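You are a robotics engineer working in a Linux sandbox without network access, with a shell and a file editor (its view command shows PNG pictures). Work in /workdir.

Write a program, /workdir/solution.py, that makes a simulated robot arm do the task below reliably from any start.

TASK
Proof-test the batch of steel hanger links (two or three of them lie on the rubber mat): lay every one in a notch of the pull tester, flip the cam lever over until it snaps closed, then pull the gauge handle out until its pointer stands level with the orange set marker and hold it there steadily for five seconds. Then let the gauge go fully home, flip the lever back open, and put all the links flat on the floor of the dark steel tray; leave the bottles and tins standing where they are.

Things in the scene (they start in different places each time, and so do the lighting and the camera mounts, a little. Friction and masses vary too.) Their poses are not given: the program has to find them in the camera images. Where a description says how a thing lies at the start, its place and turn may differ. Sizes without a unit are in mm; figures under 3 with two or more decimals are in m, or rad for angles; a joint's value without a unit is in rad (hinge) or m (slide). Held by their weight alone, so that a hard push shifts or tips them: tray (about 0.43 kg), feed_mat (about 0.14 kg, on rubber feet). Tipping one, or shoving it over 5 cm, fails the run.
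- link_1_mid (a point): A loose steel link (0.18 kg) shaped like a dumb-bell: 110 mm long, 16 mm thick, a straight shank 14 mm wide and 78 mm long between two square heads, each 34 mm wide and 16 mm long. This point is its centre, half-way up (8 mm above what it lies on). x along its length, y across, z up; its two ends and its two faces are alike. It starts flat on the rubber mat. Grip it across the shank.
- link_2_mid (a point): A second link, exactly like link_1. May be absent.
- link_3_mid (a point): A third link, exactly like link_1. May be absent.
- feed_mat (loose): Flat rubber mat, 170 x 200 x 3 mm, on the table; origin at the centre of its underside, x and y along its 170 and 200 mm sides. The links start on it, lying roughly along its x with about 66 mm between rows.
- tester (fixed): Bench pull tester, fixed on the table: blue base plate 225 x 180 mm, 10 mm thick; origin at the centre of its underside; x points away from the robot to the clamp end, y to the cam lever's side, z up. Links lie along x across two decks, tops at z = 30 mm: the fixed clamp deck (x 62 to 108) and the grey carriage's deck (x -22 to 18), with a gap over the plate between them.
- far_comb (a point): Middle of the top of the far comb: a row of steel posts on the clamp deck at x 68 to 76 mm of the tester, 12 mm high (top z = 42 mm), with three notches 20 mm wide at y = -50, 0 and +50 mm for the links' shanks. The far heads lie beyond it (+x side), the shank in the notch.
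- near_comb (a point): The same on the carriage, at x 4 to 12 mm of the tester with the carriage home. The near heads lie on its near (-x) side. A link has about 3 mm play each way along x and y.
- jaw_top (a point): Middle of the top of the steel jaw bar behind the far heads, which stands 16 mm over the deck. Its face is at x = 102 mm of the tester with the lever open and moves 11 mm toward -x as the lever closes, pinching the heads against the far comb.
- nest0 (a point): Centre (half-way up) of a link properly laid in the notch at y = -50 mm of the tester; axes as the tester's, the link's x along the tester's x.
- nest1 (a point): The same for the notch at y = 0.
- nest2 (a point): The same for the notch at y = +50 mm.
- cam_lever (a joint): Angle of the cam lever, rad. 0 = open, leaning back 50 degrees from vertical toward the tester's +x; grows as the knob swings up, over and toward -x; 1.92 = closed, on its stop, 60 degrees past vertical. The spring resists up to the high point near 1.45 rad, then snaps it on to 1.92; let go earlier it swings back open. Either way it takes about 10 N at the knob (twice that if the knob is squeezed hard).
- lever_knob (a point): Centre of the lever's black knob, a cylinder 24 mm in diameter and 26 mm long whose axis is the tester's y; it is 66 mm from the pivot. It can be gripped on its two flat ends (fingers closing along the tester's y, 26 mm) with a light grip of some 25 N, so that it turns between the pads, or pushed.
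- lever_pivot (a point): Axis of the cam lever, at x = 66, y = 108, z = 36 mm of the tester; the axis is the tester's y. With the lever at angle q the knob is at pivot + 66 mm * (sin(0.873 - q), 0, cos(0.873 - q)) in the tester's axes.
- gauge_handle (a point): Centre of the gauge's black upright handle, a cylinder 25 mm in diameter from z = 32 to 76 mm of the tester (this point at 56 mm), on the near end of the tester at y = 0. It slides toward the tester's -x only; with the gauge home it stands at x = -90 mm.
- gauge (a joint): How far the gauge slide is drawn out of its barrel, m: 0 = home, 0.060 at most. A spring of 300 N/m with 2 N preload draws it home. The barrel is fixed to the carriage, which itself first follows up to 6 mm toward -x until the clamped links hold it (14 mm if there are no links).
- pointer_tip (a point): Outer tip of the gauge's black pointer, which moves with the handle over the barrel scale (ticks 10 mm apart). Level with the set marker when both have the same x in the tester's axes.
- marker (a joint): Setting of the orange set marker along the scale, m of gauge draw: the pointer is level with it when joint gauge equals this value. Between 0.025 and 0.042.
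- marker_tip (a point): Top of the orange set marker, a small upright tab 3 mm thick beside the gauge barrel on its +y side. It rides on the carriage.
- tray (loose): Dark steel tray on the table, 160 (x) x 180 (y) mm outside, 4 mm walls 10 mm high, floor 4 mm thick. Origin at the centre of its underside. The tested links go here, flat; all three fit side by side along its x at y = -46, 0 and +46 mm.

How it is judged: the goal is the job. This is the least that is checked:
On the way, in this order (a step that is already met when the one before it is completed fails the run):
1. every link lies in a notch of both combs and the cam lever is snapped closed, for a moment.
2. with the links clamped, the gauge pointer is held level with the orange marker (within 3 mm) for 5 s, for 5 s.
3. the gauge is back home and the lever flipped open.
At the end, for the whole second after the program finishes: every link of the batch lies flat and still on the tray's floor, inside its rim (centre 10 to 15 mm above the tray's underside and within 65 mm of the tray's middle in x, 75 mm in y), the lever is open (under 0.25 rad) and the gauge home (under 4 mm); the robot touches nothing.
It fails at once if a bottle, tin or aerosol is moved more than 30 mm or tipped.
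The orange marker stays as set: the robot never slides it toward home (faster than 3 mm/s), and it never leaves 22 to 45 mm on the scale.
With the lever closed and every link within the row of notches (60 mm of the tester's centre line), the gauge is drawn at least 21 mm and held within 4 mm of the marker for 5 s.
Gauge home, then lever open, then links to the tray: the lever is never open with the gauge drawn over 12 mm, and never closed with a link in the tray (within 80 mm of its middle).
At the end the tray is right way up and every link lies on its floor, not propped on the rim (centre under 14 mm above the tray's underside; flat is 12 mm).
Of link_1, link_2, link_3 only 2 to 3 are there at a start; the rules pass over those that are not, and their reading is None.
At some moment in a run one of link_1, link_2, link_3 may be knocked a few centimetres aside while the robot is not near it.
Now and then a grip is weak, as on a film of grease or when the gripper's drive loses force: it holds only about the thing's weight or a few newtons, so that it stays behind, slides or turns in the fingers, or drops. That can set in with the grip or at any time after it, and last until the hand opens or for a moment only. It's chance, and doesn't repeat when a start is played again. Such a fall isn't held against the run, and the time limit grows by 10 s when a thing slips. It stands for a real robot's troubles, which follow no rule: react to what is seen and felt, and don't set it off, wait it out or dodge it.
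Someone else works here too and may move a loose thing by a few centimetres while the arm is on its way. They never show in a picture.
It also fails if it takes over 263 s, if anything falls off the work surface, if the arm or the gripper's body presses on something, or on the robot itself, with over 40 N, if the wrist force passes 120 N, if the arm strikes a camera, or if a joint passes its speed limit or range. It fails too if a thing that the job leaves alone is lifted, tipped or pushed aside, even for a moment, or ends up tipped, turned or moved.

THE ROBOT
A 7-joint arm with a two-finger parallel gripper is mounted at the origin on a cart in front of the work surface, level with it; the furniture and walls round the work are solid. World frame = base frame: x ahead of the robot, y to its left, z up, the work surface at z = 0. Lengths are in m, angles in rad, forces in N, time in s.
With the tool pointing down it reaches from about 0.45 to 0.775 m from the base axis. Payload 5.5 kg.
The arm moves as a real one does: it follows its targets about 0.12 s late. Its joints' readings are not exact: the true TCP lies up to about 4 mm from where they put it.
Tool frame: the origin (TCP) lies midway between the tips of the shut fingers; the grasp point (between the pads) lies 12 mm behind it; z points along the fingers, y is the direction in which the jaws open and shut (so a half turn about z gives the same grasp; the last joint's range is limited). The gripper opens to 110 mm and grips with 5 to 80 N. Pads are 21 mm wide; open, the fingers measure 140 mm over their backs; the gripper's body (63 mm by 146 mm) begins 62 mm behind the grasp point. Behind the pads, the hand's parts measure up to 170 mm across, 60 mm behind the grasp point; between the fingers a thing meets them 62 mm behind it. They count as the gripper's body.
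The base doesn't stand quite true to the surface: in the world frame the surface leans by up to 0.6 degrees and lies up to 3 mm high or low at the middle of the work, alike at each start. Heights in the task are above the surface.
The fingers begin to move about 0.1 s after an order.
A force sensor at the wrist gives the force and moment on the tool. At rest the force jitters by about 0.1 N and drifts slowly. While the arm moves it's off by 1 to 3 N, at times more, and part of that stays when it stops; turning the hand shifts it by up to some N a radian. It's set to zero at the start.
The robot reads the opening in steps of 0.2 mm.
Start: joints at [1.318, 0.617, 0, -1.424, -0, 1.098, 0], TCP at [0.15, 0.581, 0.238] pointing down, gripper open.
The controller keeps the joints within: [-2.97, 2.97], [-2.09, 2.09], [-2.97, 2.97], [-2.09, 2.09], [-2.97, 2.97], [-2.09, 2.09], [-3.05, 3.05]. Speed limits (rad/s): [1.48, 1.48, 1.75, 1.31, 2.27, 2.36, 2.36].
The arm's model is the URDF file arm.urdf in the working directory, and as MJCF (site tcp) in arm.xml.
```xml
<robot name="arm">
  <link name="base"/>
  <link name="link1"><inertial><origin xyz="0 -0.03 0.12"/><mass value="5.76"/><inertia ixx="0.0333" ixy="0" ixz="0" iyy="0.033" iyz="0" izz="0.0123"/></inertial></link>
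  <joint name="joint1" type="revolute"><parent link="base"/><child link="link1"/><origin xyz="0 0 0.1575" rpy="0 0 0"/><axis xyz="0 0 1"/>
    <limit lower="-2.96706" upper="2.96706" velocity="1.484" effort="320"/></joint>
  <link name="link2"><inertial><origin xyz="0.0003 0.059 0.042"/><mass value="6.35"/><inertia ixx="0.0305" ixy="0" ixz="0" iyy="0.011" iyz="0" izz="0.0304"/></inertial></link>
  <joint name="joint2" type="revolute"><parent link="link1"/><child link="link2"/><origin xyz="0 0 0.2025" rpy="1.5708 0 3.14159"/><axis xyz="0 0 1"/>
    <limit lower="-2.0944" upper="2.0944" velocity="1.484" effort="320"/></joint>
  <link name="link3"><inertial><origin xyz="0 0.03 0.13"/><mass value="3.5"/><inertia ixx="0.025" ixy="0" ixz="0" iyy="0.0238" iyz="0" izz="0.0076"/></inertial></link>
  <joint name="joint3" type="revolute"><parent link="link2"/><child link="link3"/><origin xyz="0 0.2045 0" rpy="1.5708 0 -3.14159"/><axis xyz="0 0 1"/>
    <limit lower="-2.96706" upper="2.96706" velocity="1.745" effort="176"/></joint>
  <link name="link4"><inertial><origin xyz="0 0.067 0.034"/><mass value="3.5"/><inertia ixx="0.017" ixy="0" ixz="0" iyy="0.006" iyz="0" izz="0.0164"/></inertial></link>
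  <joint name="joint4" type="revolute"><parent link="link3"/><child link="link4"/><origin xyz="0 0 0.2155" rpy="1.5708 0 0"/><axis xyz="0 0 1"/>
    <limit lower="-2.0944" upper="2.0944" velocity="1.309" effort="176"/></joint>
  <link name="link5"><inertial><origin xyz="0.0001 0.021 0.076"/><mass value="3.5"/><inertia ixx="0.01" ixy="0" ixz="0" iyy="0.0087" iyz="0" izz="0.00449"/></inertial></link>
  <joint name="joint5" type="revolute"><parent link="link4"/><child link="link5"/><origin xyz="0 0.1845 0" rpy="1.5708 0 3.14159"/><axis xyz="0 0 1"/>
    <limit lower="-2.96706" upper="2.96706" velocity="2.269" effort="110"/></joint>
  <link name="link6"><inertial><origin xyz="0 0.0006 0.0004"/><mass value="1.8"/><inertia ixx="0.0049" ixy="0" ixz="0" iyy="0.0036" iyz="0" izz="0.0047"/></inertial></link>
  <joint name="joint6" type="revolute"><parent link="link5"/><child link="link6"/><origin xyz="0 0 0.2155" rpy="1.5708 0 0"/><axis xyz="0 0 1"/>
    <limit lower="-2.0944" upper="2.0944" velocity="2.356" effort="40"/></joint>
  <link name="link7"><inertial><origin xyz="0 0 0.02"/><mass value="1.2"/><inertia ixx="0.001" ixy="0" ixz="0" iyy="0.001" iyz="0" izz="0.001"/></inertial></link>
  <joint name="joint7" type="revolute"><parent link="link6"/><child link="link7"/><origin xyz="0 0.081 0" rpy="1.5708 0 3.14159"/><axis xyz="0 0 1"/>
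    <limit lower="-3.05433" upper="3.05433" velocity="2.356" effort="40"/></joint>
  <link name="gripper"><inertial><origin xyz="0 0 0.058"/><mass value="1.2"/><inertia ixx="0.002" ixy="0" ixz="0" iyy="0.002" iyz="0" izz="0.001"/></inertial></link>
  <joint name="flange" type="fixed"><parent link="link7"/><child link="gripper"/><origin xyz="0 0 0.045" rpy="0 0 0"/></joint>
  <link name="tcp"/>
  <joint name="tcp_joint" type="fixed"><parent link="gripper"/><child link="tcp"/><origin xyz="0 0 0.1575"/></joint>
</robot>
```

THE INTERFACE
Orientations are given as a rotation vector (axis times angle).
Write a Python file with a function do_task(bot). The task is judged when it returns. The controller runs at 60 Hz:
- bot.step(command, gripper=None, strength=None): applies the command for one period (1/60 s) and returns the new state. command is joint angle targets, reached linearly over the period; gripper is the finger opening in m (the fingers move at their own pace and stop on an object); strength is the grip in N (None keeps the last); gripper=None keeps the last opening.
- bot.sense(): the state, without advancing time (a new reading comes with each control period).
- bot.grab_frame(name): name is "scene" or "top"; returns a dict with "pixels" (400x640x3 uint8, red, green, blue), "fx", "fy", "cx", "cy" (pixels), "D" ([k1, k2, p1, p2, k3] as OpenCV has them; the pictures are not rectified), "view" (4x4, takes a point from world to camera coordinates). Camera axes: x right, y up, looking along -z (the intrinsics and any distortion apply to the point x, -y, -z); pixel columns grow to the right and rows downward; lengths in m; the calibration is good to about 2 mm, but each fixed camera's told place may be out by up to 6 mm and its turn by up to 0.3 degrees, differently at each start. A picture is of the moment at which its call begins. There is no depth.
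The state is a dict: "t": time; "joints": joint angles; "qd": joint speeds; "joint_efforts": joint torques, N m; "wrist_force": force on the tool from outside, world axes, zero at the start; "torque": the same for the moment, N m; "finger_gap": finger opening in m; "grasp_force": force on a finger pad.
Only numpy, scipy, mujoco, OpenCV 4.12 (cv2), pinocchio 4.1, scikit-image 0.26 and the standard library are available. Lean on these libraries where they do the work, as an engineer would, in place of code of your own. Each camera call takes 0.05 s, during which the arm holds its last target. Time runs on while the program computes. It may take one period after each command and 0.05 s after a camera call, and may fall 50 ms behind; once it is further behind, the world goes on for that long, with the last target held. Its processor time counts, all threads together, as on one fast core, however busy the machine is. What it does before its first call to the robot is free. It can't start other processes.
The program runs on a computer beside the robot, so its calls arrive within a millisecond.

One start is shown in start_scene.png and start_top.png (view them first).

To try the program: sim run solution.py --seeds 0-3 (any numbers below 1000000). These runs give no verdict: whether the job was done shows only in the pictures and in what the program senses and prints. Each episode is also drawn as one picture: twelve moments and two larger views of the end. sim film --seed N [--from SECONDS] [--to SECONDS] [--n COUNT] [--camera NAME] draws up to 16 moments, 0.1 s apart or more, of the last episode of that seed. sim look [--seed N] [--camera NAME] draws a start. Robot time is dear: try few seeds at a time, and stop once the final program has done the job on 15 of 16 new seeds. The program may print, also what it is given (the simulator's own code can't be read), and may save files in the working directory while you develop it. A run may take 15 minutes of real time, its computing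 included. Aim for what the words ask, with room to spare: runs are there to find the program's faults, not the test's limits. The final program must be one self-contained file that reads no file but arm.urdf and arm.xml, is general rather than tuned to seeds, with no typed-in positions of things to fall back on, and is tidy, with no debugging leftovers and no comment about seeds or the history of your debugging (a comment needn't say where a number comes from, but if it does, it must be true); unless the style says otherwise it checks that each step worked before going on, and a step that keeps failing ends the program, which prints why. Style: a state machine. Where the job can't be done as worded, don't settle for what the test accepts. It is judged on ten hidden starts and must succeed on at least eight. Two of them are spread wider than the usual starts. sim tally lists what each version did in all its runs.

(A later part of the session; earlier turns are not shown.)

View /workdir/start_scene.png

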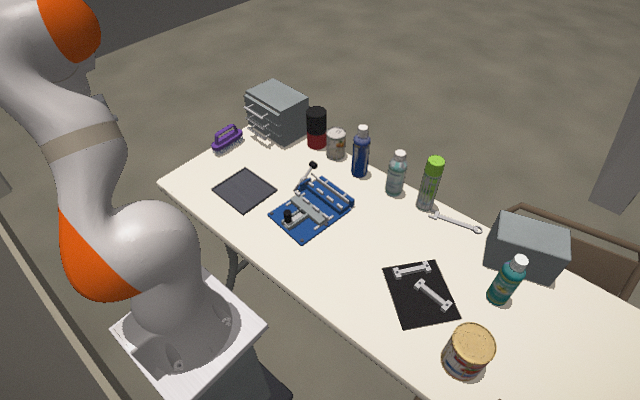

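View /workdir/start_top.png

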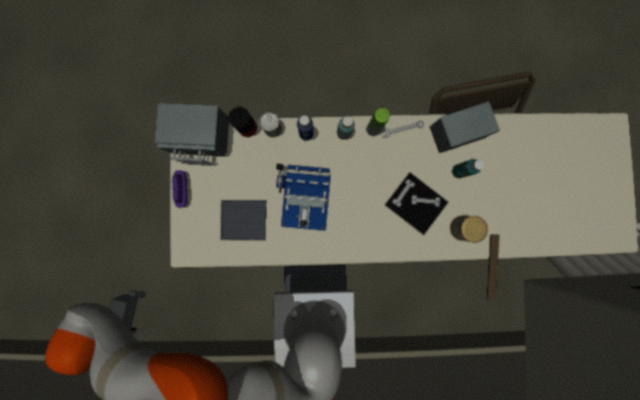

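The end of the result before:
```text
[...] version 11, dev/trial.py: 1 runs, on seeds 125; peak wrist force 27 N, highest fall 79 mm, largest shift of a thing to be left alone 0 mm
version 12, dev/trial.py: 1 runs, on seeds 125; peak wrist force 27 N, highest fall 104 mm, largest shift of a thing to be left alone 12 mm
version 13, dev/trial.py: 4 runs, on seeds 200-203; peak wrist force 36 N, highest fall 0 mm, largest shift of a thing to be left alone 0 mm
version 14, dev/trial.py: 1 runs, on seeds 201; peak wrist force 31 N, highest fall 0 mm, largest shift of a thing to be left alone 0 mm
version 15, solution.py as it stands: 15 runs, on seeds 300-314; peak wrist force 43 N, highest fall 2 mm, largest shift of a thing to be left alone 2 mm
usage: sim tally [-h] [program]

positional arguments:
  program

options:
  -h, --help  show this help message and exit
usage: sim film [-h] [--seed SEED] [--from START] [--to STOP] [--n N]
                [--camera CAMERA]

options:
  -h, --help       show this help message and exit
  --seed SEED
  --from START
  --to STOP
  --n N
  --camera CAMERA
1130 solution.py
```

```bash
cd /workdir && grep -rh -A1 "seed 30[0-9]: ran" /tmp/bash_jobs.*/ 2>/dev/null | head -40; ls data | head -30; sim film --seed 305 --from 0 --to 160 --n 16 --camera top; sim look --seed 305 --camera top
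```

```bash
cd /workdir && sed -n 1,560p solution.py
```

```bash
cd /workdir && sed -n 560,1130p solution.py
```

```text
avg.npy
exp1.pkl
looks
mk.npy
pp.npy
pp2.npy
run0.pkl
run105.pkl
run106.pkl
run11.pkl
run121.pkl
run123.pkl
run125.pkl
run129.pkl
run2.pkl
run200.pkl
run201.pkl
run202.pkl
run203.pkl
run5.pkl
run6.pkl
run7.pkl
run8.pkl
run9.pkl
seed0.pkl
seed1.pkl
seed10.pkl
seed103.pkl
seed105.pkl
seed106.pkl
picture: /workdir/pics/part_2_305.png
picture: /workdir/pics/look_241.png
```

```text
"""Proof-test a batch of hanger links on the bench pull tester.

The cameras find the tester, the mat, the tray and the links. Touch then ties the
tester, and through it both cameras, to the arm's own coordinates. A state machine
(class Job) does the work and looks at the bench again after every link it moves.
Lengths are in m and angles in rad unless a comment says otherwise.
"""
import itertools
from collections import Counter
from typing import NamedTuple

import cv2
import mujoco
import numpy as np
from scipy.interpolate import CubicSpline
from scipy.optimize import minimize
from scipy.spatial.transform import Rotation

MM = 0.001
UP = np.array([0.0, 0.0, 1.0])

# The things, each in its own frame.
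LINK_THICK, SHANK_WIDTH, HEAD_WIDTH, HEAD_X = 0.016, 0.014, 0.034, 0.047
MAT_SIZE, MAT_THICK = (0.170, 0.200), 0.003
TRAY_SIZE, TRAY_FLOOR, TRAY_ROWS = (0.160, 0.180), 0.004, (0.048, 0.004, -0.040)
PLATE_SIZE, PLATE_Z, DECK_Z, JAW_Z = (0.225, 0.180), 0.010, 0.030, 0.046
CLAMP_DECK_X, NEST_X, NOTCHES = 0.062, 0.040, (0.0, -0.050, 0.050)
PIVOT, LEVER_ARM, LEVER_LEAN = (0.066, 0.108, 0.036), 0.066, 0.873
LEVER_OPEN, LEVER_CLOSED, KNOB_LENGTH = 0.0, 1.92, 0.026
HANDLE_X, HANDLE_GRIP_Z, HANDLE_DIAMETER = -0.090, 0.056, 0.025
POINTER_X, MARKER_Y, MARKER_TOP_Z, MARKER_MID_Z = -0.032, 0.027, 0.030, 0.024
MARKER_RANGE, CARRIAGE_TRAVEL = (0.025, 0.042), 0.006
GAUGE_PRELOAD, GAUGE_RATE = 2.0, 300.0

# The tester as boxes (x0, x1, y0, y1, z0, z1 in mm, is it blue), in painting order.
POSTS = ((60, 85), (10, 40), (-40, -10), (-85, -60))
TESTER_BOXES = [
    (-112.5, 112.5, -90, 90, 0, 10, True),
    (112, 132, -82, 82, 10, 44, True),
    (102, 110, -85, 85, 30, 46, False),
    (62, 102, -85, 85, 10, 30, True),
    *[(68, 76, *post, 30, 42, False) for post in POSTS],
    *[(-45, 41, y - 4, y + 4, 14, 22, False) for y in (70, -70)],
    (-22, 18, -75, 75, 12, 30, False),
    *[(4, 12, *post, 30, 42, False) for post in POSTS],
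    (-105, -22, -20, 20, 12, 30, False),
    (-101, -79, -11, 11, 32, 76, False),
]
LEVER_BOX = (18, 130, 90, 122, 0, 90, False)
MARKER_BOX = (-80, -52, 20, 34, 10, 44, False)

# The robot.
DT = 1 / 60
JOINT_SPEEDS = 0.7 * np.array([1.48, 1.48, 1.75, 1.31, 2.27, 2.36, 2.36])
SHOULDER, WRIST_TO_TCP, WRIST_REACH = np.array([0.0, 0.0, 0.36]), 0.2835, (0.418, 0.805)
PAD_DEPTH, PAD_HALF, FINGER_THICK = 0.012, 0.0105, 0.015
CARRY_Z, OVER_CLUTTER_Z, TRAVEL_Z = 0.105, 0.16, 0.26
TOUCH_FORCE, BUMP_FORCE, LINK_GRIP = 5.0, 25.0, 70.0
TIP_CLEARANCE, RELEASE_PLAY = 0.0015, 0.008
FEEL, CREEP = 0.015, 0.012      # speeds at which the fingers, and the hand, may meet something
CROWDED = 8                     # number of the hand's points in clutter that calls for care

MAX_FAILURES = 7
MAX_VISITS = {"pick": 14, "drag": 5, "close_lever": 4, "open_lever": 6}


class StepFailed(Exception):
    """A step did not have the effect it should have had."""


# ------------------------------------------------------------------------- geometry

class Pose(NamedTuple):
    """Place and turn of a thing on the bench."""
    x: float
    y: float
    yaw: float

    @property
    def axes(self):
        c, s = np.cos(self.yaw), np.sin(self.yaw)
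        return np.array([[c, s, 0.0], [-s, c, 0.0], [0.0, 0.0, 1.0]])

    def at(self, x=0.0, y=0.0, z=0.0):
        """World coordinates of points given in this frame."""
        return np.stack(np.broadcast_arrays(x, y, z), -1) @ self.axes + (self.x, self.y, 0.0)

    def local(self, points):
        """The x and the y of world points in this frame."""
        flat = (np.asarray(points)[..., :2] - self[:2]) @ self.axes[:2, :2].T
        return flat[..., 0], flat[..., 1]

    def shifted(self, x=0.0, y=0.0):
        return Pose(*self.at(x, y)[:2], self.yaw)

    def matches(self, other, dx, dy, dyaw):
        x, y = self.local(other.at())
        return abs(x) < dx and abs(y) < dy and abs(half_turn(other.yaw - self.yaw)) < dyaw


def half_turn(angle):
    """The angle nearest zero that differs from the given one by half turns."""
    return (angle + np.pi / 2) % np.pi - np.pi / 2


def box_distance(x, y, half_x, half_y):
    """Distance outside a centred rectangle along its axes; negative inside."""
    return np.maximum(np.abs(x) - half_x, np.abs(y) - half_y)


def link_distance(x, y):
    return np.minimum(box_distance(x, y, HEAD_X, SHANK_WIDTH / 2),
                      box_distance(np.abs(x) - HEAD_X, y, 0.008, HEAD_WIDTH / 2))


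def tester_distance(tester, points):
    x, y = tester.local(points)
    return np.minimum(box_distance(x - 0.010, y, 0.1225, 0.090),
                      box_distance(x - 0.074, y - 0.106, 0.056, 0.016))


def slab_distance(pose, size, points):
    return box_distance(*pose.local(points), size[0] / 2, size[1] / 2)


def link_points(links):
    """World points that cover the given links."""
    x, y = np.meshgrid(np.linspace(-0.0549, 0.0549, 45), np.linspace(-0.0169, 0.0169, 13))
    inside = link_distance(x, y) < 0
    return np.concatenate([link.at(x[inside], y[inside]) for link in links] + [np.empty((0, 3))])


def link_clearance(link, others):
    return link_distance(*link.local(link_points(others))).min(initial=1.0)


def tester_points(tester, above):
    """World points that cover the parts of the tester standing higher than `above`."""
    return np.concatenate([
        tester.at(*np.mgrid[x0:x1 + 1:2, y0:y1 + 1:2] * MM).reshape(-1, 3)
        for x0, x1, y0, y1, _, top, _ in TESTER_BOXES + [LEVER_BOX, MARKER_BOX] if top * MM > above
    ] + [np.empty((0, 3))])


class Grip(NamedTuple):
    """How good a grip is, where along the link it is, the link's width there, and the fingers' opening."""
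    merit: float
    along: float
    width: float
    opening: float


def ranked_grips(link, obstacles):
    """Grips, best first: the middle of the shank if the fingers have room there, a head as a last resort."""
    x, y = link.local(obstacles)
    grips = []
    for along in (0.0, 0.012, -0.012, 0.022, -0.022, HEAD_X, -HEAD_X):
        width = HEAD_WIDTH if abs(along) == HEAD_X else SHANK_WIDTH
        room, opening = max(
            (min(play, box_distance(x - along, y, PAD_HALF, width / 2 + play + FINGER_THICK).min(initial=1.0)),
             width + 2 * play) for play in (0.018, 0.013, 0.009, 0.005))
        grips.append(Grip(min(room, 0.008) - min(0.3 * abs(along), 0.007), along, width, opening))
    return sorted(grips, reverse=True)


def hand_points(position, rotation):
    """World points that fill the gripper's body and the wrist, with a margin, for this tool pose."""
    body = np.mgrid[-40:41:8, -80:81:8, -146:-65:10].reshape(3, -1)
    wrist = np.mgrid[-56:57:8, -56:57:8, -236:-155:20].reshape(3, -1)
    return position + (rotation @ np.c_[body, wrist] * MM).T


def tool(yaw, lean=0.0):
    """Tool pointing down with the jaws across heading `yaw`, its wrist leant toward that heading."""
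    return Rotation.from_euler("yz", [np.pi + lean, yaw]).as_matrix()


# --------------------------------------------------------------------------- vision

# Pictures are resampled to a plan of the arm's workspace, level with the top of a link on the mat.
CELL, PLAN_Z = 0.002, MAT_THICK + LINK_THICK
PLAN_X, PLAN_Y = np.arange(0.28, 0.82, CELL), np.arange(-0.58, 0.58, CELL)
PLAN = Pose(0.0, 0.0, 0.0).at(*np.meshgrid(PLAN_X, PLAN_Y, indexing="ij"), PLAN_Z)
ALL_YAWS = np.radians(np.arange(-90, 90, 5))


class Camera:
    def __init__(self, bot, name, blur):
        self.bot, self.name, self.blur = bot, name, blur
        self.shift = np.zeros(3)
        self.frame = None

    def shoot(self, count):
        """The mean of several pictures."""
        frames = [self.bot.grab_frame(self.name) for _ in range(count)]
        self.frame = frames[0]
        return np.mean([frame["pixels"] for frame in frames], axis=0, dtype=np.float32)

    @property
    def centre(self):
        return np.linalg.inv(self.frame["view"])[:3, 3] + self.shift

    def sample(self, picture, points):
        """Colours of the picture at a two-dimensional array of world points."""
        frame = self.frame
        x, y, z = np.moveaxis((points - self.centre) @ np.asarray(frame["view"])[:3, :3].T, -1, 0)
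        x, y = -x / z, y / z
        k1, k2, p1, p2, k3 = frame["D"]
        r2 = x * x + y * y
        radial = 1 + r2 * (k1 + r2 * (k2 + r2 * k3))
        u = frame["fx"] * (x * radial + 2 * p1 * x * y + p2 * (r2 + 2 * x * x)) + frame["cx"]
        v = frame["fy"] * (y * radial + 2 * p2 * x * y + p1 * (r2 + 2 * y * y)) + frame["cy"]
        return cv2.remap(picture, u.astype(np.float32), v.astype(np.float32), cv2.INTER_CUBIC)

    def along_rays(self, points, z):
        """Where the lines of sight through the points cross height z."""
        rays = points - self.centre
        return self.centre + rays * (z - self.centre[2]) / rays[..., 2:]

    def lift(self, pose, z):
        """The true pose of a thing that was found in the plan but lies at height z."""
        return Pose(*self.along_rays(pose.at(z=PLAN_Z), z)[:2], pose.yaw)


def kernel_grid(reach):
    ticks = np.arange(-round(reach / CELL), round(reach / CELL) + 1) * CELL
    return np.meshgrid(ticks, ticks, indexing="ij")


def disc(diameter):
    return cv2.getStructuringElement(cv2.MORPH_ELLIPSE, (round(diameter / CELL) | 1,) * 2)


def search(field, kernel, yaws, allowed=True):
    """The cell and the yaw at which the kernel correlates best with a field on the plan."""
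    middle, best = len(kernel) // 2, []
    for yaw in yaws:
        turn = cv2.getRotationMatrix2D((middle, middle), np.degrees(yaw), 1.0)
        turned = cv2.warpAffine(kernel.astype(np.float32), turn, kernel.shape)
        scores = np.where(allowed, cv2.filter2D(field, -1, turned, borderType=cv2.BORDER_CONSTANT), -np.inf)
        cell = np.unravel_index(np.argmax(scores), scores.shape)
        best.append((scores[cell], Pose(*PLAN[cell][:2], yaw)))
    return max(best)[1]


def refine(field, kernel, pose):
    """The correlation peak next to `pose`, to a fraction of a cell, and its height."""
    middle = len(kernel) // 2
    unit = np.array([CELL, CELL, 0.03])

    def cost(step):
        trial = Pose(*(pose + step * unit))
        corner = (trial.at(-middle * CELL, -middle * CELL) - PLAN[0, 0]) / CELL
        warp = np.c_[trial.axes[:2, :2], corner[1::-1]]
        patch = cv2.warpAffine(field, warp, kernel.shape, flags=cv2.INTER_CUBIC | cv2.WARP_INVERSE_MAP)
        return -np.sum(patch * kernel)

    fit = minimize(cost, np.zeros(3), method="Nelder-Mead",
                   options={"initial_simplex": np.eye(4, 3), "xatol": 0.02, "fatol": np.inf})
    return Pose(*(pose + fit.x * unit)), -fit.fun


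def tester_kernel(camera, pose):
    """The blue of the tester as this camera sees it; the moving clamp and lever are left out."""
    x, y = kernel_grid(0.18)
    fine = 4
    canvas = np.zeros(np.multiply(x.shape, fine), np.uint8)
    for *box, blue in TESTER_BOXES:
        corners = np.array(list(itertools.product(box[0:2], box[2:4], box[4:6]))) * MM
        cx, cy = pose.local(camera.along_rays(pose.at(*corners.T), PLAN_Z))
        cells = ((np.c_[cy, cx] - x[0, 0]) / CELL + 0.5) * fine - 0.5
        cv2.fillConvexPoly(canvas, cv2.convexHull(np.round(cells * 16).astype(np.int32)), 255 * blue, shift=4)
    share = cv2.resize(canvas.astype(np.float32) / 255, x.shape, interpolation=cv2.INTER_AREA)
    share = cv2.GaussianBlur(share, (0, 0), camera.blur / CELL)
    kernel = share - cv2.GaussianBlur(share, (0, 0), 0.008 / CELL)
    kernel[(x > 0.092) | ((x > -0.030) & (np.abs(y) > 0.062))] = 0
    return kernel / np.sum(kernel * share)


def find_tester(camera, picture, guess=None):
    plan = camera.sample(picture, PLAN)
    red, blue = plan[..., 0], plan[..., 2]
    field = np.clip((blue - red) / (blue + red + 10), 0, 1)
    typical = np.median(field[field > 0.2]) if (field > 0.2).any() else 1.0
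    field = np.clip(field / typical, 0, 1)
    field = 1.6 * field / (1 + 0.6 * field)     # the paler neighbour outweighs the blue in a mixed pixel
    yaws = np.radians(np.arange(-45, 46, 3))
    if guess is None:
        x, y = kernel_grid(0.16)
        guess = search(field, (box_distance(x, y, PLATE_SIZE[0] / 2, PLATE_SIZE[1] / 2) < 0) - 0.3, [0.0])
    else:
        yaws = [guess.yaw]
    near = np.hypot(*guess.local(PLAN)) < 0.04
    pose = search(field, tester_kernel(camera, guess), yaws, near)
    pose, score = refine(field, tester_kernel(camera, pose), pose)
    if score < 0.5:
        raise StepFailed(f"the {camera.name} camera does not show the tester")
    return pose


def find_slab(plan, size, yaws, allowed):
    """A dark rectangle. Edges are normalised, so that they count alike in light and in shade."""
    grey = plan.mean(axis=2)
    high, low = cv2.dilate(grey, disc(0.022)), cv2.erode(grey, disc(0.022))
    field = (grey - (high + low) / 2) / np.maximum(high - low, 0.25 * high + 1)
    distance = box_distance(*kernel_grid(0.15), size[0] / 2, size[1] / 2)
    kernel = distance * np.exp(-0.5 * (distance / 0.004) ** 2)
    kernel /= np.abs(kernel).sum()
    pose, score = refine(field, kernel, search(field, kernel, yaws, allowed))
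    if score < 0.12:
        raise StepFailed("the mat or the tray is not to be seen")
    return pose


def normalised(contrast, floor):
    """Share of each cell that is covered, taking the strongest contrast nearby as full cover."""
    return np.clip(contrast / np.maximum(cv2.dilate(contrast, disc(0.016)), floor), 0, 1)


def hue(colours):
    """How blue rather than red the colours are, whatever their brightness."""
    return np.log((np.abs(colours[..., 2]) + 8) / (np.abs(colours[..., 0]) + 8))


def find_links(cover, most, least_score):
    """Up to `most` dumb-bells in a map of how much of each cell a link covers."""
    distance = link_distance(*kernel_grid(0.07))
    shape = np.clip(0.5 - distance / 0.009, 0, 1)
    halo = np.exp(-0.5 * ((distance - 0.006) / 0.003) ** 2)
    kernel = shape - 0.6 * halo
    kernel /= np.sum(kernel * shape)
    cover, links = cover.copy(), []
    while len(links) < most:
        link, score = refine(cover, kernel, search(cover, kernel, ALL_YAWS))
        if score < least_score:
            break
        links.append(link._replace(yaw=half_turn(link.yaw)))
        cover[link_distance(*link.local(PLAN)) < 0.003] = 0
    return links


class Bench:
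    """What the cameras know of the bench. The arm has to be parked for a look."""

    def __init__(self, bot):
        self.top, self.scene = Camera(bot, "top", 0.0035), Camera(bot, "scene", 0.002)
        self.first = {camera: camera.shoot(count) for camera, count in ((self.top, 6), (self.scene, 2))}
        seen_top = find_tester(self.top, self.first[self.top])
        seen_scene = find_tester(self.scene, self.first[self.scene], seen_top)
        self.seen = {self.top: seen_top, self.scene: seen_scene}
        self.tester = None
        self.anchor(Pose(*np.mean([seen_top, seen_scene], axis=0)))
        self.marker = self.read_marker()
        self.mat, self.tray = self.first_mat, self.first_tray = self.find_mat_and_tray()
        on_mat = slab_distance(self.mat, MAT_SIZE, PLAN) < 0.01
        self.links = find_links(self.slab_cover(self.top, self.first[self.top]) * on_mat, 3, 0.55)
        self.batch = len(self.links)
        if self.batch < 2:
            raise StepFailed("fewer than two links are to be seen")
        steel = link_points(self.links)[None] + PLAN_Z * UP
        self.steel_hue = {camera: np.median(hue(camera.sample(picture, steel)))
                          for camera, picture in self.first.items()}

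    def anchor(self, tester):
        """Take this as the tester's true pose and move both cameras to agree."""
        self.tester = tester
        for camera, seen in self.seen.items():
            camera.shift = tester.at() - seen.at()

    def find_mat_and_tray(self):
        plan = self.top.sample(self.first[self.top], PLAN)
        free = (tester_distance(self.tester, PLAN) > 0.06) & (np.hypot(PLAN[..., 0], PLAN[..., 1]) < 0.78)
        mat = find_slab(plan, MAT_SIZE, ALL_YAWS, free)
        tray = find_slab(plan, TRAY_SIZE, ALL_YAWS, free & (slab_distance(mat, MAT_SIZE, PLAN) > 0.06))
        return self.top.lift(mat, MAT_THICK), self.top.lift(tray, TRAY_FLOOR)

    def follow(self, plan, pose, size):
        """The mat or the tray, which may have been moved a little from `pose`."""
        yaws, near = pose.yaw + np.radians(np.arange(-30, 31, 5)), np.hypot(*pose.local(PLAN)) < 0.1
        found = self.top.lift(find_slab(plan, size, yaws, near), TRAY_FLOOR)
        return found._replace(yaw=half_turn(found.yaw))

    def look(self):
        pictures = {self.top: self.top.shoot(3), self.scene: self.scene.shoot(1)}
        plan = self.top.sample(pictures[self.top], PLAN)
        self.mat = self.follow(plan, self.mat, MAT_SIZE)
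        self.tray = self.follow(plan, self.tray, TRAY_SIZE)
        self.links = [self.top.lift(link, JAW_Z) if tester_distance(self.tester, link.at()) < 0 else link
                      for link in find_links(self.link_cover(pictures), self.batch, 0.3)]

    def slabs_distance(self, points):
        return np.minimum(slab_distance(self.mat, MAT_SIZE, points), slab_distance(self.tray, TRAY_SIZE, points))

    def slab_cover(self, camera, picture, full_contrast=30.0):
        """On the mat and the tray a link is thin and bright. Steel shows best in red."""
        red = camera.sample(picture, PLAN)[..., 0]
        inside = self.slabs_distance(camera.along_rays(PLAN, TRAY_FLOOR)) < -0.0065
        floor = cv2.dilate(cv2.erode(np.where(inside, red, 255), disc(0.034)) * inside, disc(0.034))
        return normalised((red - floor) * inside, full_contrast)

    def tester_cover(self, picture):
        """On the tester a link is brighter than what was there at the start."""
        change = self.top.sample(picture - self.first[self.top], PLAN)[..., 0]
        return normalised(change * (tester_distance(self.tester, PLAN) < 0), 30.0)

    def table_cover(self, camera, picture):
        """On the pale table a link is darker than before and, unlike its shadow, has the hue of steel."""
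        middle = PLAN * (1, 1, 0.6)     # its sides show too, so it is sought below its top
        now, before = camera.sample(picture, middle), camera.sample(self.first[camera], middle)
        table = self.slabs_distance(camera.along_rays(middle, TRAY_FLOOR)) > 0.007
        for z in (0.0, 0.025, 0.05, 0.075):
            table &= tester_distance(self.tester, camera.along_rays(middle, z)) > 0.002
        darker = np.clip((before - now)[..., 0] / 20.0 - 0.2, 0, 1)
        return darker * np.clip(1.5 - (self.steel_hue[camera] - hue(now)) / 0.06, 0, 1) * table

    def link_cover(self, pictures):
        """How much of each cell of the plan a link covers. The top camera is the more exact; the
        scene camera fills in along the edges of the mat and the tray, and on the table."""
        top, scene = pictures[self.top], pictures[self.scene]
        return np.max([self.slab_cover(self.top, top), self.tester_cover(top),
                       self.slab_cover(self.scene, scene, 70.0) * (self.slabs_distance(PLAN) > -0.007) * 0.8,
                       self.table_cover(self.top, top) * 0.6, self.table_cover(self.scene, scene) * 0.8], axis=0)

    def depth_in_job_area(self, point):
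        """How far the point lies inside the outline drawn round the mat, the tester and the tray."""
        things = (self.first_mat, MAT_SIZE), (self.first_tray, TRAY_SIZE), (self.tester, PLATE_SIZE)
        corners = [pose.at(x * size[0], y * size[1])[:2] for pose, size in things
                   for x in (-0.5, 0.5) for y in (-0.5, 0.5)]
        return cv2.pointPolygonTest(cv2.convexHull(np.float32(corners)), tuple(point[:2]), True)

    def clutter(self, points):
        """For each point, from 0 to 1, how likely it is to lie in a bottle, a tin or the like. Those
        stand on the table, so neither camera saw much bare table through the column below it."""
        columns = points * np.array([[1, 1, share] for share in (0.05, 0.35, 0.65, 0.95)])[:, None]
        evidence = []
        for camera, picture in self.first.items():
            table = np.percentile(camera.sample(picture, PLAN[50:-50:5, 50:-50:5]), 85, axis=(0, 1))
            darkness = np.log((table + 8) / (np.abs(camera.sample(picture, columns)) + 8))
            other_hue = (np.ptp(darkness, axis=2) - 0.11) / 0.08
            deeper_than_shade = (darkness.mean(axis=2) - 0.85) / 0.25
            evidence.append(np.clip(np.maximum(other_hue, deeper_than_shade), 0, 1).mean(axis=0))
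        to_job = np.min([slab_distance(self.first_mat, MAT_SIZE, points),
                         slab_distance(self.first_tray, TRAY_SIZE, points),
                         tester_distance(self.tester, points)], axis=0)
        return np.clip(2.5 * np.mean(evidence, axis=0) - 1.25, 0, 1) * (to_job > 0.02)

    def read_marker(self):
        """The marker's setting, from where it breaks the blue of the plate beside the barrel."""
        settings = np.arange(0.012, 0.056, 0.00025)
        x, y = np.meshgrid(POINTER_X - settings, MARKER_Y + np.arange(0, 0.0051, 0.001), indexing="ij")
        pose = self.tester._replace(yaw=self.seen[self.top].yaw)
        red, _, blue = self.top.sample(self.first[self.top], pose.at(x, y, MARKER_TOP_Z)).mean(axis=1).T
        signal = red - np.median(red / blue) * blue
        possible = np.abs(settings - np.mean(MARKER_RANGE)) < np.ptp(MARKER_RANGE) / 2 + 0.003
        peak = np.argmax(np.where(possible, signal, -np.inf))
        if signal[peak] < 6:
            raise StepFailed("the set marker is not to be seen")
        weights = np.clip(signal - 0.4 * signal[peak], 0, None) * (np.abs(settings - settings[peak]) < 0.008)
        return float(np.clip(np.average(settings, weights=weights), *MARKER_RANGE))

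    def read_marker_drawn(self):
        """The marker's setting as the scene camera sees it with the handle drawn; None if hidden."""
        settings = self.marker + np.arange(-0.010, 0.0101, 0.0005)
        x, y = np.meshgrid(POINTER_X - CARRIAGE_TRAVEL - settings, MARKER_Y + np.arange(-0.005, 0.0071, 0.0005),
                           indexing="ij")
        pose = self.tester._replace(yaw=self.seen[self.scene].yaw)
        red, _, blue = np.moveaxis(self.scene.sample(self.scene.shoot(3), pose.at(x, y, MARKER_MID_Z)), -1, 0)
        orange = np.clip((red - blue) / (red + blue + 10) - 0.15, 0, None).sum(axis=1)
        return np.average(settings, weights=orange) if orange.sum() > 8 else None


# ------------------------------------------------------------------------------ arm

def smooth(u):
    """Share of a move done after share u of its time; the top speed is 1.5 times the mean."""
    speed = np.sin(np.pi / 2 * np.clip(3 * np.minimum(u, 1 - u), 0, 1)) ** 2
    return np.cumsum(speed) / speed.sum()


def within_reach(position, rotation):
    """The rotation, tilted by as little as it takes to bring the wrist within the elbow's range."""
    to_tcp, fingers = position - SHOULDER, rotation[:, 2]
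    span = np.linalg.norm(to_tcp)
    reach = np.linalg.norm(to_tcp - WRIST_TO_TCP * fingers)
    have, want = (np.arccos(np.clip((span ** 2 + WRIST_TO_TCP ** 2 - r ** 2) / (2 * span * WRIST_TO_TCP), -1, 1))
                  for r in (reach, np.clip(reach, *WRIST_REACH)))
    axis = np.cross(to_tcp, fingers)
    return Rotation.from_rotvec(axis / np.linalg.norm(axis) * (want - have)).as_matrix() @ rotation


class Arm:
    def __init__(self, bot):
        self.bot = bot
        self.model = mujoco.MjModel.from_xml_path("arm.xml")
        self.data = mujoco.MjData(self.model)
        self.state = bot.sense()
        self.target = np.array(self.state["joints"])
        self.parked = self.target.copy()
        self.weakest_grip = np.inf

    def forward(self, joints):
        self.data.qpos[:] = joints
        mujoco.mj_kinematics(self.model, self.data)
        return self.data.site_xpos[0].copy(), self.data.site_xmat[0].reshape(3, 3).copy()

    def inverse(self, position, rotation, joints):
        """Joint angles near the given ones; the third joint is left alone, which keeps the elbow up."""
        rotation = within_reach(position, rotation)
        joints, jacobian = joints.copy(), np.zeros((6, 7))
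        for _ in range(80):
            now, turned = self.forward(joints)
            error = np.r_[position - now, cv2.Rodrigues(rotation @ turned.T)[0].ravel()]
            if np.abs(error).max() < 2e-5:
                if np.all(np.abs(joints) < self.model.jnt_range[:, 1] - 0.015):
                    return joints
                break
            mujoco.mj_comPos(self.model, self.data)
            mujoco.mj_jacSite(self.model, self.data, jacobian[:3], jacobian[3:], 0)
            jacobian[:, 2] = 0
            step = jacobian.T @ np.linalg.solve(jacobian @ jacobian.T + 1e-6 * np.eye(6), error)
            joints += step / max(1.0, np.abs(step).max() / 0.2)
        raise StepFailed(f"{np.round(position, 3)} is out of reach")

    @property
    def aim(self):
        """The commanded position and rotation of the tool."""
        return self.forward(self.target)

    @property
    def position(self):
        return self.forward(self.state["joints"])[0]

    @property
    def gap(self):
        return self.state["finger_gap"]

    @property
    def force(self):
        return np.asarray(self.state["wrist_force"])

    def step(self, joints=None, opening=None, strength=None):
        if joints is not None:
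            self.target = joints
        self.state = self.bot.step(self.target, opening, strength)
        self.weakest_grip = min(self.weakest_grip, self.state["grasp_force"])

    def rest(self, seconds):
        """Stand still; returns the mean wrist force over the last tenth of a second."""
        forces = []
        for _ in range(round(seconds / DT)):
            self.step()
            forces.append(self.force)
        return np.mean(forces[-6:], axis=0)

    def fingers(self, opening, strength=None, wait=True):
        self.step(None, opening, strength)
        if wait:
            self.rest(0.25 + abs(self.gap - opening) / 0.25)

    def path(self, poses):
```

```text
    def path(self, poses):
        """A joint-space curve over 0..1 from the present target through the tool poses."""
        knots = [self.target]
        for position, rotation in poses:
            knots.append(self.inverse(position, rotation, knots[-1]))
        return CubicSpline(np.linspace(0, 1, len(knots)), knots)

    def line(self, position, rotation=None):
        start, turned = self.aim
        turn = np.zeros(3) if rotation is None else Rotation.from_matrix(rotation @ turned.T).as_rotvec()
        return self.path([(start + u * (position - start), Rotation.from_rotvec(u * turn).as_matrix() @ turned)
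                          for u in np.linspace(0, 1, 9)[1:]])

    def run(self, curve, seconds, limit=BUMP_FORCE, held=None):
        """Follow a curve. Stops and fails on a bump, or when a thing `held` wide leaves the fingers."""
        rates = np.abs(curve(np.linspace(0, 1, 50), 1)).max(axis=0)
        seconds = max(seconds, 1.5 * np.max(rates / JOINT_SPEEDS))
        unloaded = self.force
        for joints in curve(smooth(np.linspace(0, 1, round(seconds / DT) + 2))):
            self.step(joints)
            if np.linalg.norm(self.force - unloaded) > limit:
                self.stop()
                raise StepFailed("the hand bumped into something")
            if held is not None and self.gap < held - 0.004:
                self.stop()
                raise StepFailed("the grip was lost")

    def stop(self, joints=None):
        """Draw the target, which runs ahead of the arm, back to the arm or to the given joints."""
        goal = np.array(self.state["joints"]) if joints is None else joints
        count = int(np.max(np.abs(goal - self.target) / JOINT_SPEEDS) / DT) + 1
        for joints in np.linspace(self.target, goal, count + 1)[1:]:
            self.step(joints)
        self.rest(0.15)

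    def move(self, position, rotation=None, speed=0.2, **guards):
        distance = np.linalg.norm(position - self.aim[0])
        self.run(self.line(position, rotation), 0.25 + distance / speed, **guards)

    def rise(self, z):
        position = self.aim[0]
        if position[2] < z - MM:
            self.move(np.r_[position[:2], z])

    def swing(self, goal):
        """A long move to the goal joints that arches over the clutter."""
        over = []
        for joints in (self.target, goal):
            position, rotation = self.forward(joints)
            upright = tool(np.arctan2(-rotation[0, 1], rotation[1, 1]))
            over.append(self.inverse(np.r_[position[:2], max(position[2], TRAVEL_Z)], upright, joints))
        u = np.linspace(0, 1, 12)[:, None]
        arch = (1 - u) ** 3 * self.target + 3 * u * (1 - u) * ((1 - u) * over[0] + u * over[1]) + u ** 3 * goal
        arch[:, [0, 6]] = (1 - u) * self.target[[0, 6]] + u * goal[[0, 6]]
        self.run(CubicSpline(u.ravel(), arch), 1.2, limit=2 * BUMP_FORCE)

    def go(self, position, rotation):
        """Get to a pose above the work, by a swing if it is far off."""
        if np.linalg.norm(position - self.aim[0]) < 0.25:
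            self.move(position, rotation)
            return
        guess = self.parked.copy()
        guess[0] = np.arctan2(position[1], position[0])
        self.swing(self.inverse(position, rotation, guess))

    def park(self):
        self.swing(self.parked)
        self.rest(0.25)

    def touch(self, direction, distance, speed=FEEL):
        """Feel along a line. Returns the point of contact, having backed off it, or None."""
        curve = self.line(self.aim[0] + direction * distance)
        unloaded = self.rest(0.2)
        shares = np.linspace(0, 1, round(distance / speed / DT) + 2)
        for joints in curve(np.r_[shares, np.ones(10)]):
            self.step(joints)
            if (unloaded - self.force) @ direction > TOUCH_FORCE:
                contact, rotation = self.position, self.aim[1]
                self.stop(self.inverse(contact - direction * TIP_CLEARANCE, rotation, self.target))
                return contact
        return None


# -------------------------------------------------------------------------- the job

class Job:
    """The state machine. Each state is a method that returns the next state, or None when done."""

    # Places at which a link is tried, in mm from the middle of its notch.
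    SEARCH = ((0, 0), (3.5, 0), (-3.5, 0), (7, 0), (-7, 0), (2, 3), (-2, 3), (-2, -3), (2, -3))
    # Tries in a row at gripping a link: the rank of the grip, and how far aside it is aimed, in mm.
    RETRIES = ((0, 0), (0, 0), (1, 0), (0, 5), (2, -5))

    def __init__(self, bot):
        self.bot, self.arm, self.bench = bot, Arm(bot), None
        self.surface = None             # height of the work surface at the tester
        self.seated = set()             # notches in which a link was felt to lie on the decks
        self.clamped = self.tested = False
        self.link = self.grip = None    # the link being moved, and the grip on it once it is held
        self.others = []
        self.misses = 0                 # tries in a row that did not get hold of a link
        self.obstructed = False         # the hand met something on its last way down to a link

    def run(self):
        state, visits, failures = self.survey, Counter(), Counter()
        while state is not None:
            name = state.__name__
            visits[name] += 1
            if visits[name] > MAX_VISITS.get(name, np.inf):
                print(f"Giving up: {name} was done {MAX_VISITS[name]} times and the job is no further.")
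                return
            try:
                state = state()
            except StepFailed as reason:
                failures[name] += 1
                print(f"{self.bot.sense()['t']:.1f} s, {name}: {reason}")
                if failures[name] >= MAX_FAILURES:
                    print(f"Giving up: {name} failed {MAX_FAILURES} times.")
                    return
                state = self.survey if self.bench is None else self.recover
        print(f"All {self.bench.batch} links are tested and lie in the tray.")

    # ---- places

    def on_tester(self, x, y, z):
        return self.bench.tester.at(x, y, z + self.surface)

    def knob(self, angle):
        lean = LEVER_LEAN - angle
        return self.on_tester(*(PIVOT + LEVER_ARM * np.array([np.sin(lean), 0, np.cos(lean)])))

    def nest(self, notch):
        return self.bench.tester.shifted(NEST_X, notch)

    def notch_of(self, link):
        return next((notch for notch in NOTCHES if self.nest(notch).matches(link, 0.007, 0.0045, 0.12)), None)

    def rest_of(self, link):
        return [other for other in self.bench.links if other is not link]

    def tray_rows(self):
        """The links' places in the tray, filled from the tester's side, away from the clutter."""
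        side = np.sign(self.bench.tray.local(self.bench.tester.at())[1])
        return [self.bench.tray.shifted(0, side * row) for row in TRAY_ROWS]

    def crowding(self, place):
        """How much clutter, or of the knob, is where the hand would be with its fingers down here."""
        points = hand_points(place.at(z=self.surface + 0.005), tool(place.yaw))
        in_knob = np.linalg.norm(points - self.knob(LEVER_OPEN), axis=1) < 0.018
        return self.bench.clutter(points).sum() + 3 * in_knob.sum()

    def is_stored(self, link):
        in_row = any(row.matches(link, 0.013, 0.008, 0.1) for row in self.tray_rows())
        return in_row and link_clearance(link, self.rest_of(link)) > 0.002

    def lies_flat(self, link):
        """Whether the link is clear of all that could prop it up."""
        points = link_points([link])
        to_tray = slab_distance(self.bench.tray, TRAY_SIZE, points)
        return (tester_distance(self.bench.tester, points).min() > 0
                and (to_tray.min() > 0 or to_tray.max() < -0.005)
                and link_clearance(link, self.rest_of(link)) > -MM)

    def room_at(self, place):
        """How far the held link and the opening fingers would be from the other links at this place."""
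        x, y = place.local(link_points(self.others))
        fingers = box_distance(x - self.grip.along, y, PAD_HALF, self.grip.width / 2 + RELEASE_PLAY + FINGER_THICK)
        return np.minimum(link_distance(x, y), fingers).min(initial=1.0)

    def free_place(self, places):
        return next((place for place in places if self.room_at(place) > 0.003), None)

    # ---- states and their helpers

    def survey(self):
        """Find everything, count the batch and read the marker."""
        self.bench = Bench(self.bot)
        print(f"{self.bench.batch} links, marker at {self.bench.marker / MM:.1f} mm")
        return self.calibrate

    def calibrate(self):
        """Feel for the plate (z), the face of the clamp deck (x) and both sides of the handle (y)."""
        arm, tester = self.arm, self.bench.tester
        along, across, _ = tester.axes
        arm.fingers(0.0, 20, wait=False)
        arm.go(tester.at(NEST_X, 0, CARRY_Z), tool(tester.yaw))
        for x in NEST_X + np.array([0, -0.009, 0.009]):
            arm.move(tester.at(x, 0, JAW_Z + 0.004))
            plate = arm.touch(-UP, 0.052)
            if plate is not None and plate[2] < PLATE_Z + 0.010:
                break
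            arm.rise(JAW_Z + 0.004)
        else:
            raise StepFailed("the gap between the decks was not found")
        surface = plate[2] - PLATE_Z
        arm.move(plate + 0.010 * UP)
        deck = arm.touch(along, 0.028)
        if deck is None:
            raise StepFailed("the clamp deck was not felt")
        dx = tester.local(deck)[0] + PAD_HALF - CLAMP_DECK_X
        arm.move(deck - 0.005 * along)
        arm.rise(CARRY_Z)
        arm.fingers(0.056, wait=False)
        arm.move(tester.at(HANDLE_X + dx, 0, CARRY_Z))
        arm.move(tester.at(HANDLE_X + dx, 0, surface + 0.082))
        if arm.touch(-UP, 0.018, speed=0.025) is not None:
            raise StepFailed("a finger came down on the handle")
        play = arm.gap - HANDLE_DIAMETER
        left = arm.touch(across, play, speed=0.025)
        if left is None:
            raise StepFailed("the handle was not felt")
        arm.move(left - (play - 0.006) * across)
        right = arm.touch(-across, 0.012)
        if right is None or abs((left - right) @ across - play) > 0.003:
            raise StepFailed("the handle does not feel as wide as it is")
        arm.move((left + right) / 2)
        arm.rise(CARRY_Z)
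        self.surface = surface
        self.bench.anchor(tester.shifted(dx, tester.local((left + right) / 2)[1]))
        return self.look

    def look(self):
        """Park and find everything afresh."""
        bench = self.bench
        self.arm.park()
        bench.look()
        if len(bench.links) < bench.batch:
            raise StepFailed(f"only {len(bench.links)} of {bench.batch} links are to be seen")
        self.seated &= {self.notch_of(link) for link in bench.links}
        return self.decide

    def decide(self):
        """Choose the next piece of work from where the links lie."""
        bench = self.bench
        if self.tested:
            waiting = [link for link in bench.links if not self.is_stored(link)]
        else:
            waiting = [link for link in bench.links if self.notch_of(link) not in self.seated]
        if self.clamped:
            return self.open_lever if self.tested or waiting else self.pull
        if not waiting:
            return None if self.tested else self.close_lever
        self.link = max(waiting, key=self.priority)
        self.others = self.rest_of(self.link)
        return self.drag if self.escape(self.link) else self.pick

    def priority(self, link):
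        """Links that lie in the way come first, then those with room for the fingers, outermost first."""
        points = link_points([link])
        in_the_way = self.notch_of(link) not in self.seated and (
            tester_distance(self.bench.tester, points).min() < 0
            or slab_distance(self.bench.tray, TRAY_SIZE, points).min() < 0)
        grip = ranked_grips(link, link_points(self.rest_of(link)))[0]
        return in_the_way, grip.merit, -self.bench.depth_in_job_area(link.at())

    def feel_top(self, link):
        """The height of the link's top, by touch."""
        arm = self.arm
        arm.fingers(0.0, 20, wait=False)
        arm.go(link.at(z=self.surface + CARRY_Z), tool(link.yaw))
        if self.notch_of(link) is not None:
            arm.move(link.at(z=self.surface + JAW_Z + LINK_THICK + 0.004))
        contact = self.lower(-0.008)
        if contact is None:
            raise StepFailed("nothing was felt where the link was seen")
        arm.rise(self.surface + CARRY_Z)
        return contact[2] - self.surface

    def escape(self, link):
        """How far the link has to be moved sideways for the hand to have room; zero if it has."""
        if not self.lies_flat(link):
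            return 0.0
        if self.obstructed:
            return np.copysign(0.025, link.local(self.bench.mat.at())[1])
        if self.crowding(link) < 3 * CROWDED:
            return 0.0
        return min((0.0, 0.012, -0.012, 0.024, -0.024, 0.036, -0.036),
                   key=lambda shift: self.crowding(link.shifted(0, shift)) + 1000 * abs(shift))

    def drag(self):
        """Hook the shank and draw the link away from clutter, to which the hand turns its thin side."""
        arm, link, shift = self.arm, self.link, self.escape(self.link)
        side, behind = np.sign(shift), SHANK_WIDTH / 2 + PAD_HALF
        hooks = [link.shifted(along, -side * (behind + 0.005)) for along in (0.0, 0.018, -0.018)]
        finger = np.mgrid[-20:21:4, -16:17:4, 40:101:30].reshape(3, -1) * MM
        hook = sorted(hooks, key=lambda hook: self.bench.clutter(hook.at(*finger)).sum() // CROWDED)[self.misses % 3]
        self.misses += 1
        arm.fingers(0.0, 20, wait=False)
        heading = link.yaw + side * np.pi / 2
        yaw = half_turn(heading)
        arm.go(hook.at(z=self.surface + OVER_CLUTTER_Z), tool(yaw, 0.3 * np.cos(heading - yaw)))
        contact = arm.touch(-UP, OVER_CLUTTER_Z + 0.008, speed=CREEP)
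        if contact is None or contact[2] > self.surface + 0.014:
            raise StepFailed("the fingers found no way down behind the link")
        self.misses, self.obstructed = 0, False
        arm.move(hook.at(0, shift + side * 0.005, contact[2] + 0.005), speed=0.03, limit=12)
        arm.move(arm.aim[0] - 0.003 * side * link.axes[1])
        arm.rise(self.surface + OVER_CLUTTER_Z)
        return self.look

    def pick(self):
        """Grip the chosen link and lift it; one that may sit askew in the fingers goes to the mat first."""
        arm, link = self.arm, self.link
        notch, flat = self.notch_of(link), self.lies_flat(link)
        if notch in self.seated:
            link, top = self.nest(notch).shifted(-0.002), DECK_Z + LINK_THICK
        elif flat:
            top = MAT_THICK + LINK_THICK
        else:
            top = self.feel_top(link)
            if notch is not None and not self.tested and abs(top - DECK_Z - LINK_THICK) < 0.002:
                self.seated.add(notch)
                return self.decide
        self.seated.discard(notch)
        rank, aside = self.RETRIES[self.misses % len(self.RETRIES)]
        grip = ranked_grips(link, np.r_[link_points(self.others), tester_points(self.bench.tester, top - 0.012)])[rank]
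        self.misses += 1
        self.reach_for(link.shifted(grip.along, aside * MM), grip.opening, top, flat)
        arm.fingers(0.0, LINK_GRIP)
        if not self.holds(grip):
            raise StepFailed(f"the fingers closed to {arm.gap / MM:.1f} mm instead of {grip.width / MM:.0f} mm")
        self.grip, self.misses, arm.weakest_grip = grip, 0, LINK_GRIP
        arm.move(arm.aim[0] + 0.016 * UP, speed=0.05, held=SHANK_WIDTH)
        arm.move(np.r_[arm.aim[0][:2], self.surface + max(CARRY_Z, top + 0.03)], held=SHANK_WIDTH)
        if self.on_edge:
            return self.set_aside
        if self.tested:
            return self.store
        return self.insert if flat and abs(grip.along) < 0.015 else self.set_aside

    def reach_for(self, place, opening, top, flat):
        """Bring the open fingers down astride the link, feeling all the way where clutter may be near."""
        arm = self.arm
        cramped = flat and (self.bench.depth_in_job_area(place.at()) < 0.02 or self.crowding(place) > CROWDED)
        arm.fingers(opening, 20, wait=False)
        arm.go(place.at(z=self.surface + (OVER_CLUTTER_Z if cramped else CARRY_Z)), tool(place.yaw))
        if not cramped:
            arm.move(place.at(z=self.surface + top + 0.008))
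        # On the mat or the table the fingertips find the surface; elsewhere they stop just short of it.
        lowest = self.surface + top - LINK_THICK + (-0.012 if flat else TIP_CLEARANCE)
        arm.touch(-UP, arm.aim[0][2] - lowest, speed=CREEP if cramped else FEEL)
        depth = self.surface + top - arm.position[2]
        if depth < 0.006:
            self.obstructed = cramped and depth < -0.008
            raise StepFailed("the hand came down on something beside the link")

    def holds(self, grip):
        """Whether the fingers are as far apart as they are on the link, be it square or rolled."""
        return grip.width - 0.003 < self.arm.gap < np.hypot(grip.width, LINK_THICK) + MM

    @property
    def on_edge(self):
        """Whether the fingers are on the link's faces rather than its sides."""
        return abs(self.arm.gap - LINK_THICK) < (LINK_THICK - SHANK_WIDTH) / 2

    @property
    def grip_faltered(self):
        """Whether the grip has been weak, so that the link may have slid or turned in it."""
        return self.arm.weakest_grip < 0.7 * LINK_GRIP

    def carry(self, place, z):
        """Bring the held link over a place and down to height z; less far if it may hang low or clutter is near."""
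        position = place.at(self.grip.along, 0, self.surface + CARRY_Z)
        self.arm.move(position, tool(place.yaw), held=SHANK_WIDTH)
        z += TIP_CLEARANCE + (0.025 if self.grip_faltered else 0.0)
        if self.crowding(place) <= CROWDED:
            self.arm.move(np.r_[position[:2], self.surface + z], speed=0.12, held=SHANK_WIDTH)

    def lower(self, z):
        """Feel down, to height z at most. Returns the tool's place at contact, or None."""
        return self.arm.touch(-UP, self.arm.aim[0][2] - self.surface - z)

    def let_go(self, contact):
        if contact is not None:
            self.arm.move(contact + 0.0003 * UP)
        if self.on_edge:
            self.topple()
        else:
            self.arm.fingers(self.grip.width + 2 * RELEASE_PLAY)
        self.grip = None
        self.arm.rise(self.surface + CARRY_Z)
        if contact is None:
            raise StepFailed("the link was not felt to touch down")

    def topple(self):
        """Release a link that stands on its edge and tip it over with one finger, toward the tester.
        The finger rises with the shank's corner; a level push would only drag the mat along."""
        arm = self.arm
        position, rotation = arm.aim
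        across = rotation[:, 1] * np.sign(rotation[:, 1] @ (self.bench.tester.at() - position))
        arm.fingers(0.05)
        self.grip = None
        arm.move(position + 0.002 * UP + 0.015 * across, speed=0.05)
        arm.move(position + 0.021 * UP + 0.037 * across, speed=0.03)

    def lay_down(self, place):
        self.carry(place, 0.022)
        contact = self.lower(-0.008)
        if contact is not None and contact[2] > self.surface + 0.012:
            self.arm.fingers(0.0, 12)       # one end is down first: a light grip lets the link turn level
            contact = self.lower(-0.008)
        self.let_go(contact)

    def insert(self):
        """Lower the link into a free notch, trying nearby when it comes to rest on a comb."""
        arm = self.arm
        nest = self.free_place([self.nest(notch) for notch in NOTCHES])
        if nest is None:
            return self.set_aside
        hover = JAW_Z + 0.003
        self.carry(nest, hover)
        for dx, dy in self.SEARCH:
            if dx or dy:
                arm.rise(self.surface + hover + TIP_CLEARANCE)
                arm.move(nest.at(self.grip.along + dx * MM, dy * MM, arm.aim[0][2]), held=SHANK_WIDTH)
            contact = self.lower(DECK_Z - 0.0015)
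            height = 0.0 if contact is None else contact[2] - self.surface - TIP_CLEARANCE - DECK_Z
            if height < 0.005:
                self.let_go(contact)
                if abs(height) < 0.002:
                    self.seated.add(self.notch_of(nest))
                return self.look
            if self.grip_faltered or height < 0.010:
                raise StepFailed("the link has shifted in the fingers")
        raise StepFailed("the link does not go into the notch")

    def store(self):
        """Lay the tested link in a free row of the tray."""
        place = self.free_place(self.tray_rows())
        if place is None:
            return self.set_aside
        self.lay_down(place)
        return self.look

    def set_aside(self):
        """Lay the held link on the mat, from where it can be gripped squarely."""
        mat = self.bench.mat
        places = [mat.shifted(0, y) for y in np.linspace(-0.072, 0.072, 13)]
        place = max(places, key=lambda place: min(self.room_at(place), 0.02) - 0.1 * abs(mat.local(place.at())[1])
                    - MM * self.crowding(place))
        if self.room_at(place) < MM:
            raise StepFailed("there is no room on the mat")
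        self.lay_down(place)
        return self.look

    def recover(self):
        """After a failed step: get clear, and put down a link that is still in the hand."""
        arm = self.arm
        holding = self.grip is not None and self.holds(self.grip)
        if not holding:
            self.grip = None
            arm.fingers(min(arm.gap + 0.012, 0.1), 20)
        position, rotation = arm.aim
        if position[2] < CARRY_Z:
            arm.move(position - 0.03 * rotation[:, 2], speed=0.05, limit=2 * BUMP_FORCE)
        arm.rise(CARRY_Z + 0.02)
        if holding:
            return self.set_aside
        return self.calibrate if self.surface is None else self.look

    def at_knob(self, angle):
        """The tool pose that grips the knob; near open the wrist leans away from the bottles behind."""
        rotation = tool(self.bench.tester.yaw, -0.25 * (1 - angle / LEVER_CLOSED))
        return self.knob(angle) + (PAD_DEPTH - 0.002) * rotation[:, 2], rotation

    def grip_knob(self, angle):
        """Close the fingers where the knob is at this lever angle; returns whether it was there."""
        arm = self.arm
        position, rotation = self.at_knob(angle)
        if np.linalg.norm(position - arm.aim[0]) > 0.01:
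            arm.fingers(KNOB_LENGTH + 0.018, 25, wait=False)
            arm.go(position - 0.05 * rotation[:, 2], rotation)
        arm.move(position, rotation, speed=0.06)
        arm.fingers(0.0, 25)
        return abs(arm.gap - KNOB_LENGTH) < 0.002

    def throw_lever(self, start, end):
        """Carry the knob over, let it settle on its stop, and feel that it stayed there."""
        arm = self.arm
        if self.grip_knob(start):
            angles = np.linspace(start, end + 0.04 * np.sign(start - end), 17)[1:]
            arm.run(arm.path([self.at_knob(angle) for angle in angles]), 2.6, limit=60, held=KNOB_LENGTH)
            arm.rest(0.15)
        else:
            arm.fingers(KNOB_LENGTH + 0.018)
            arm.rise(self.surface + CARRY_Z + 0.015)
        arm.fingers(KNOB_LENGTH + 0.018)
        if not self.grip_knob(end):
            raise StepFailed("the lever did not stay over")
        arm.fingers(KNOB_LENGTH + 0.018)
        position, rotation = arm.aim
        arm.move(position - 0.05 * rotation[:, 2])

    def close_lever(self):
        self.throw_lever(LEVER_OPEN, LEVER_CLOSED)
        self.clamped = True
        return self.look

    def open_lever(self):
        self.throw_lever(LEVER_CLOSED, LEVER_OPEN)
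        self.clamped = False
        return self.look

    def handle_rotation(self):
        """A grip from the +y side, with one finger behind the handle and the marker left in the
        scene camera's view; turned further where the arm could not otherwise draw the handle out."""
        drawn = self.on_tester(HANDLE_X - CARRIAGE_TRAVEL - MARKER_RANGE[1], 0, HANDLE_GRIP_Z)
        for heading in np.radians([90, 80, 70, 60, 45]):
            rotation = tool(self.bench.tester.yaw + heading, 0.9)
            if np.allclose(within_reach(drawn + PAD_DEPTH * rotation[:, 2], rotation), rotation):
                break
        return rotation

    def pull(self):
        """Draw the handle until the pointer is level with the marker, hold, and ease it home."""
        arm, along = self.arm, self.bench.tester.axes[0]
        rotation = self.handle_rotation()
        fingers = rotation[:, 2]
        grasp = self.on_tester(HANDLE_X - 0.002, 0, HANDLE_GRIP_Z) + PAD_DEPTH * fingers
        arm.fingers(0.046, 20, wait=False)
        arm.go(grasp - 0.05 * fingers + 0.04 * UP, rotation)
        arm.move(grasp - 0.035 * fingers)
        arm.move(grasp, speed=0.06)
        unloaded = arm.rest(0.2)
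        arm.fingers(0.0, 60)
        width = arm.gap
        if abs(width - HANDLE_DIAMETER) > 0.002:
            raise StepFailed("the fingers did not close on the handle")
        home = arm.touch(along, 0.007, speed=0.005)
        if home is None:
            raise StepFailed("the gauge's home stop was not felt")
        try:
            setting = self.bench.marker
            self.draw(home, setting, width)
            second = self.bench.read_marker_drawn()
            if second is not None:
                # Split the difference between the cameras, but stay within 1 mm of the sharper one.
                setting = second + np.clip((setting - second) / 2, -MM, MM)
            self.draw(home, setting, width)
            self.hold(setting, unloaded, width)
            self.tested = True
        finally:
            if arm.gap > width - 0.004:     # the handle is still between the fingers
                arm.move(home - 0.002 * along, speed=0.025, limit=40)
        arm.fingers(0.046)
        arm.move(grasp - 0.05 * fingers)
        arm.move(self.on_tester(HANDLE_X, 0.03, CARRY_Z + 0.02), tool(self.bench.tester.yaw))
        return self.open_lever

    def draw(self, home, setting, width):
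        """Draw the handle on by what the joint readings say is missing for this gauge setting."""
        arm, along = self.arm, self.bench.tester.axes[0]
        missing = CARRIAGE_TRAVEL + setting - (home - arm.position) @ along
        arm.move(arm.aim[0] - missing * along, speed=0.02, limit=40, held=width)
        arm.rest(0.25)

    def hold(self, setting, unloaded, width):
        """Keep the proof load on for six seconds, watching the grip and the spring's pull."""
        arm, along = self.arm, self.bench.tester.axes[0]
        load = (arm.rest(0.3) - unloaded) @ along
        expected = GAUGE_PRELOAD + GAUGE_RATE * setting
        if abs(load - expected) > 4.0:
            raise StepFailed(f"the gauge pulls with {load:.1f} N instead of {expected:.1f} N")
        for _ in range(60):
            if abs((arm.rest(0.1) - unloaded) @ along - load) > 2.0 or abs(arm.gap - width) > MM:
                raise StepFailed("the handle slipped during the hold")
        print(f"Held the gauge at {setting / MM:.1f} mm ({load:.1f} N) for 6 s")


def do_task(bot):
    Job(bot).run()
```

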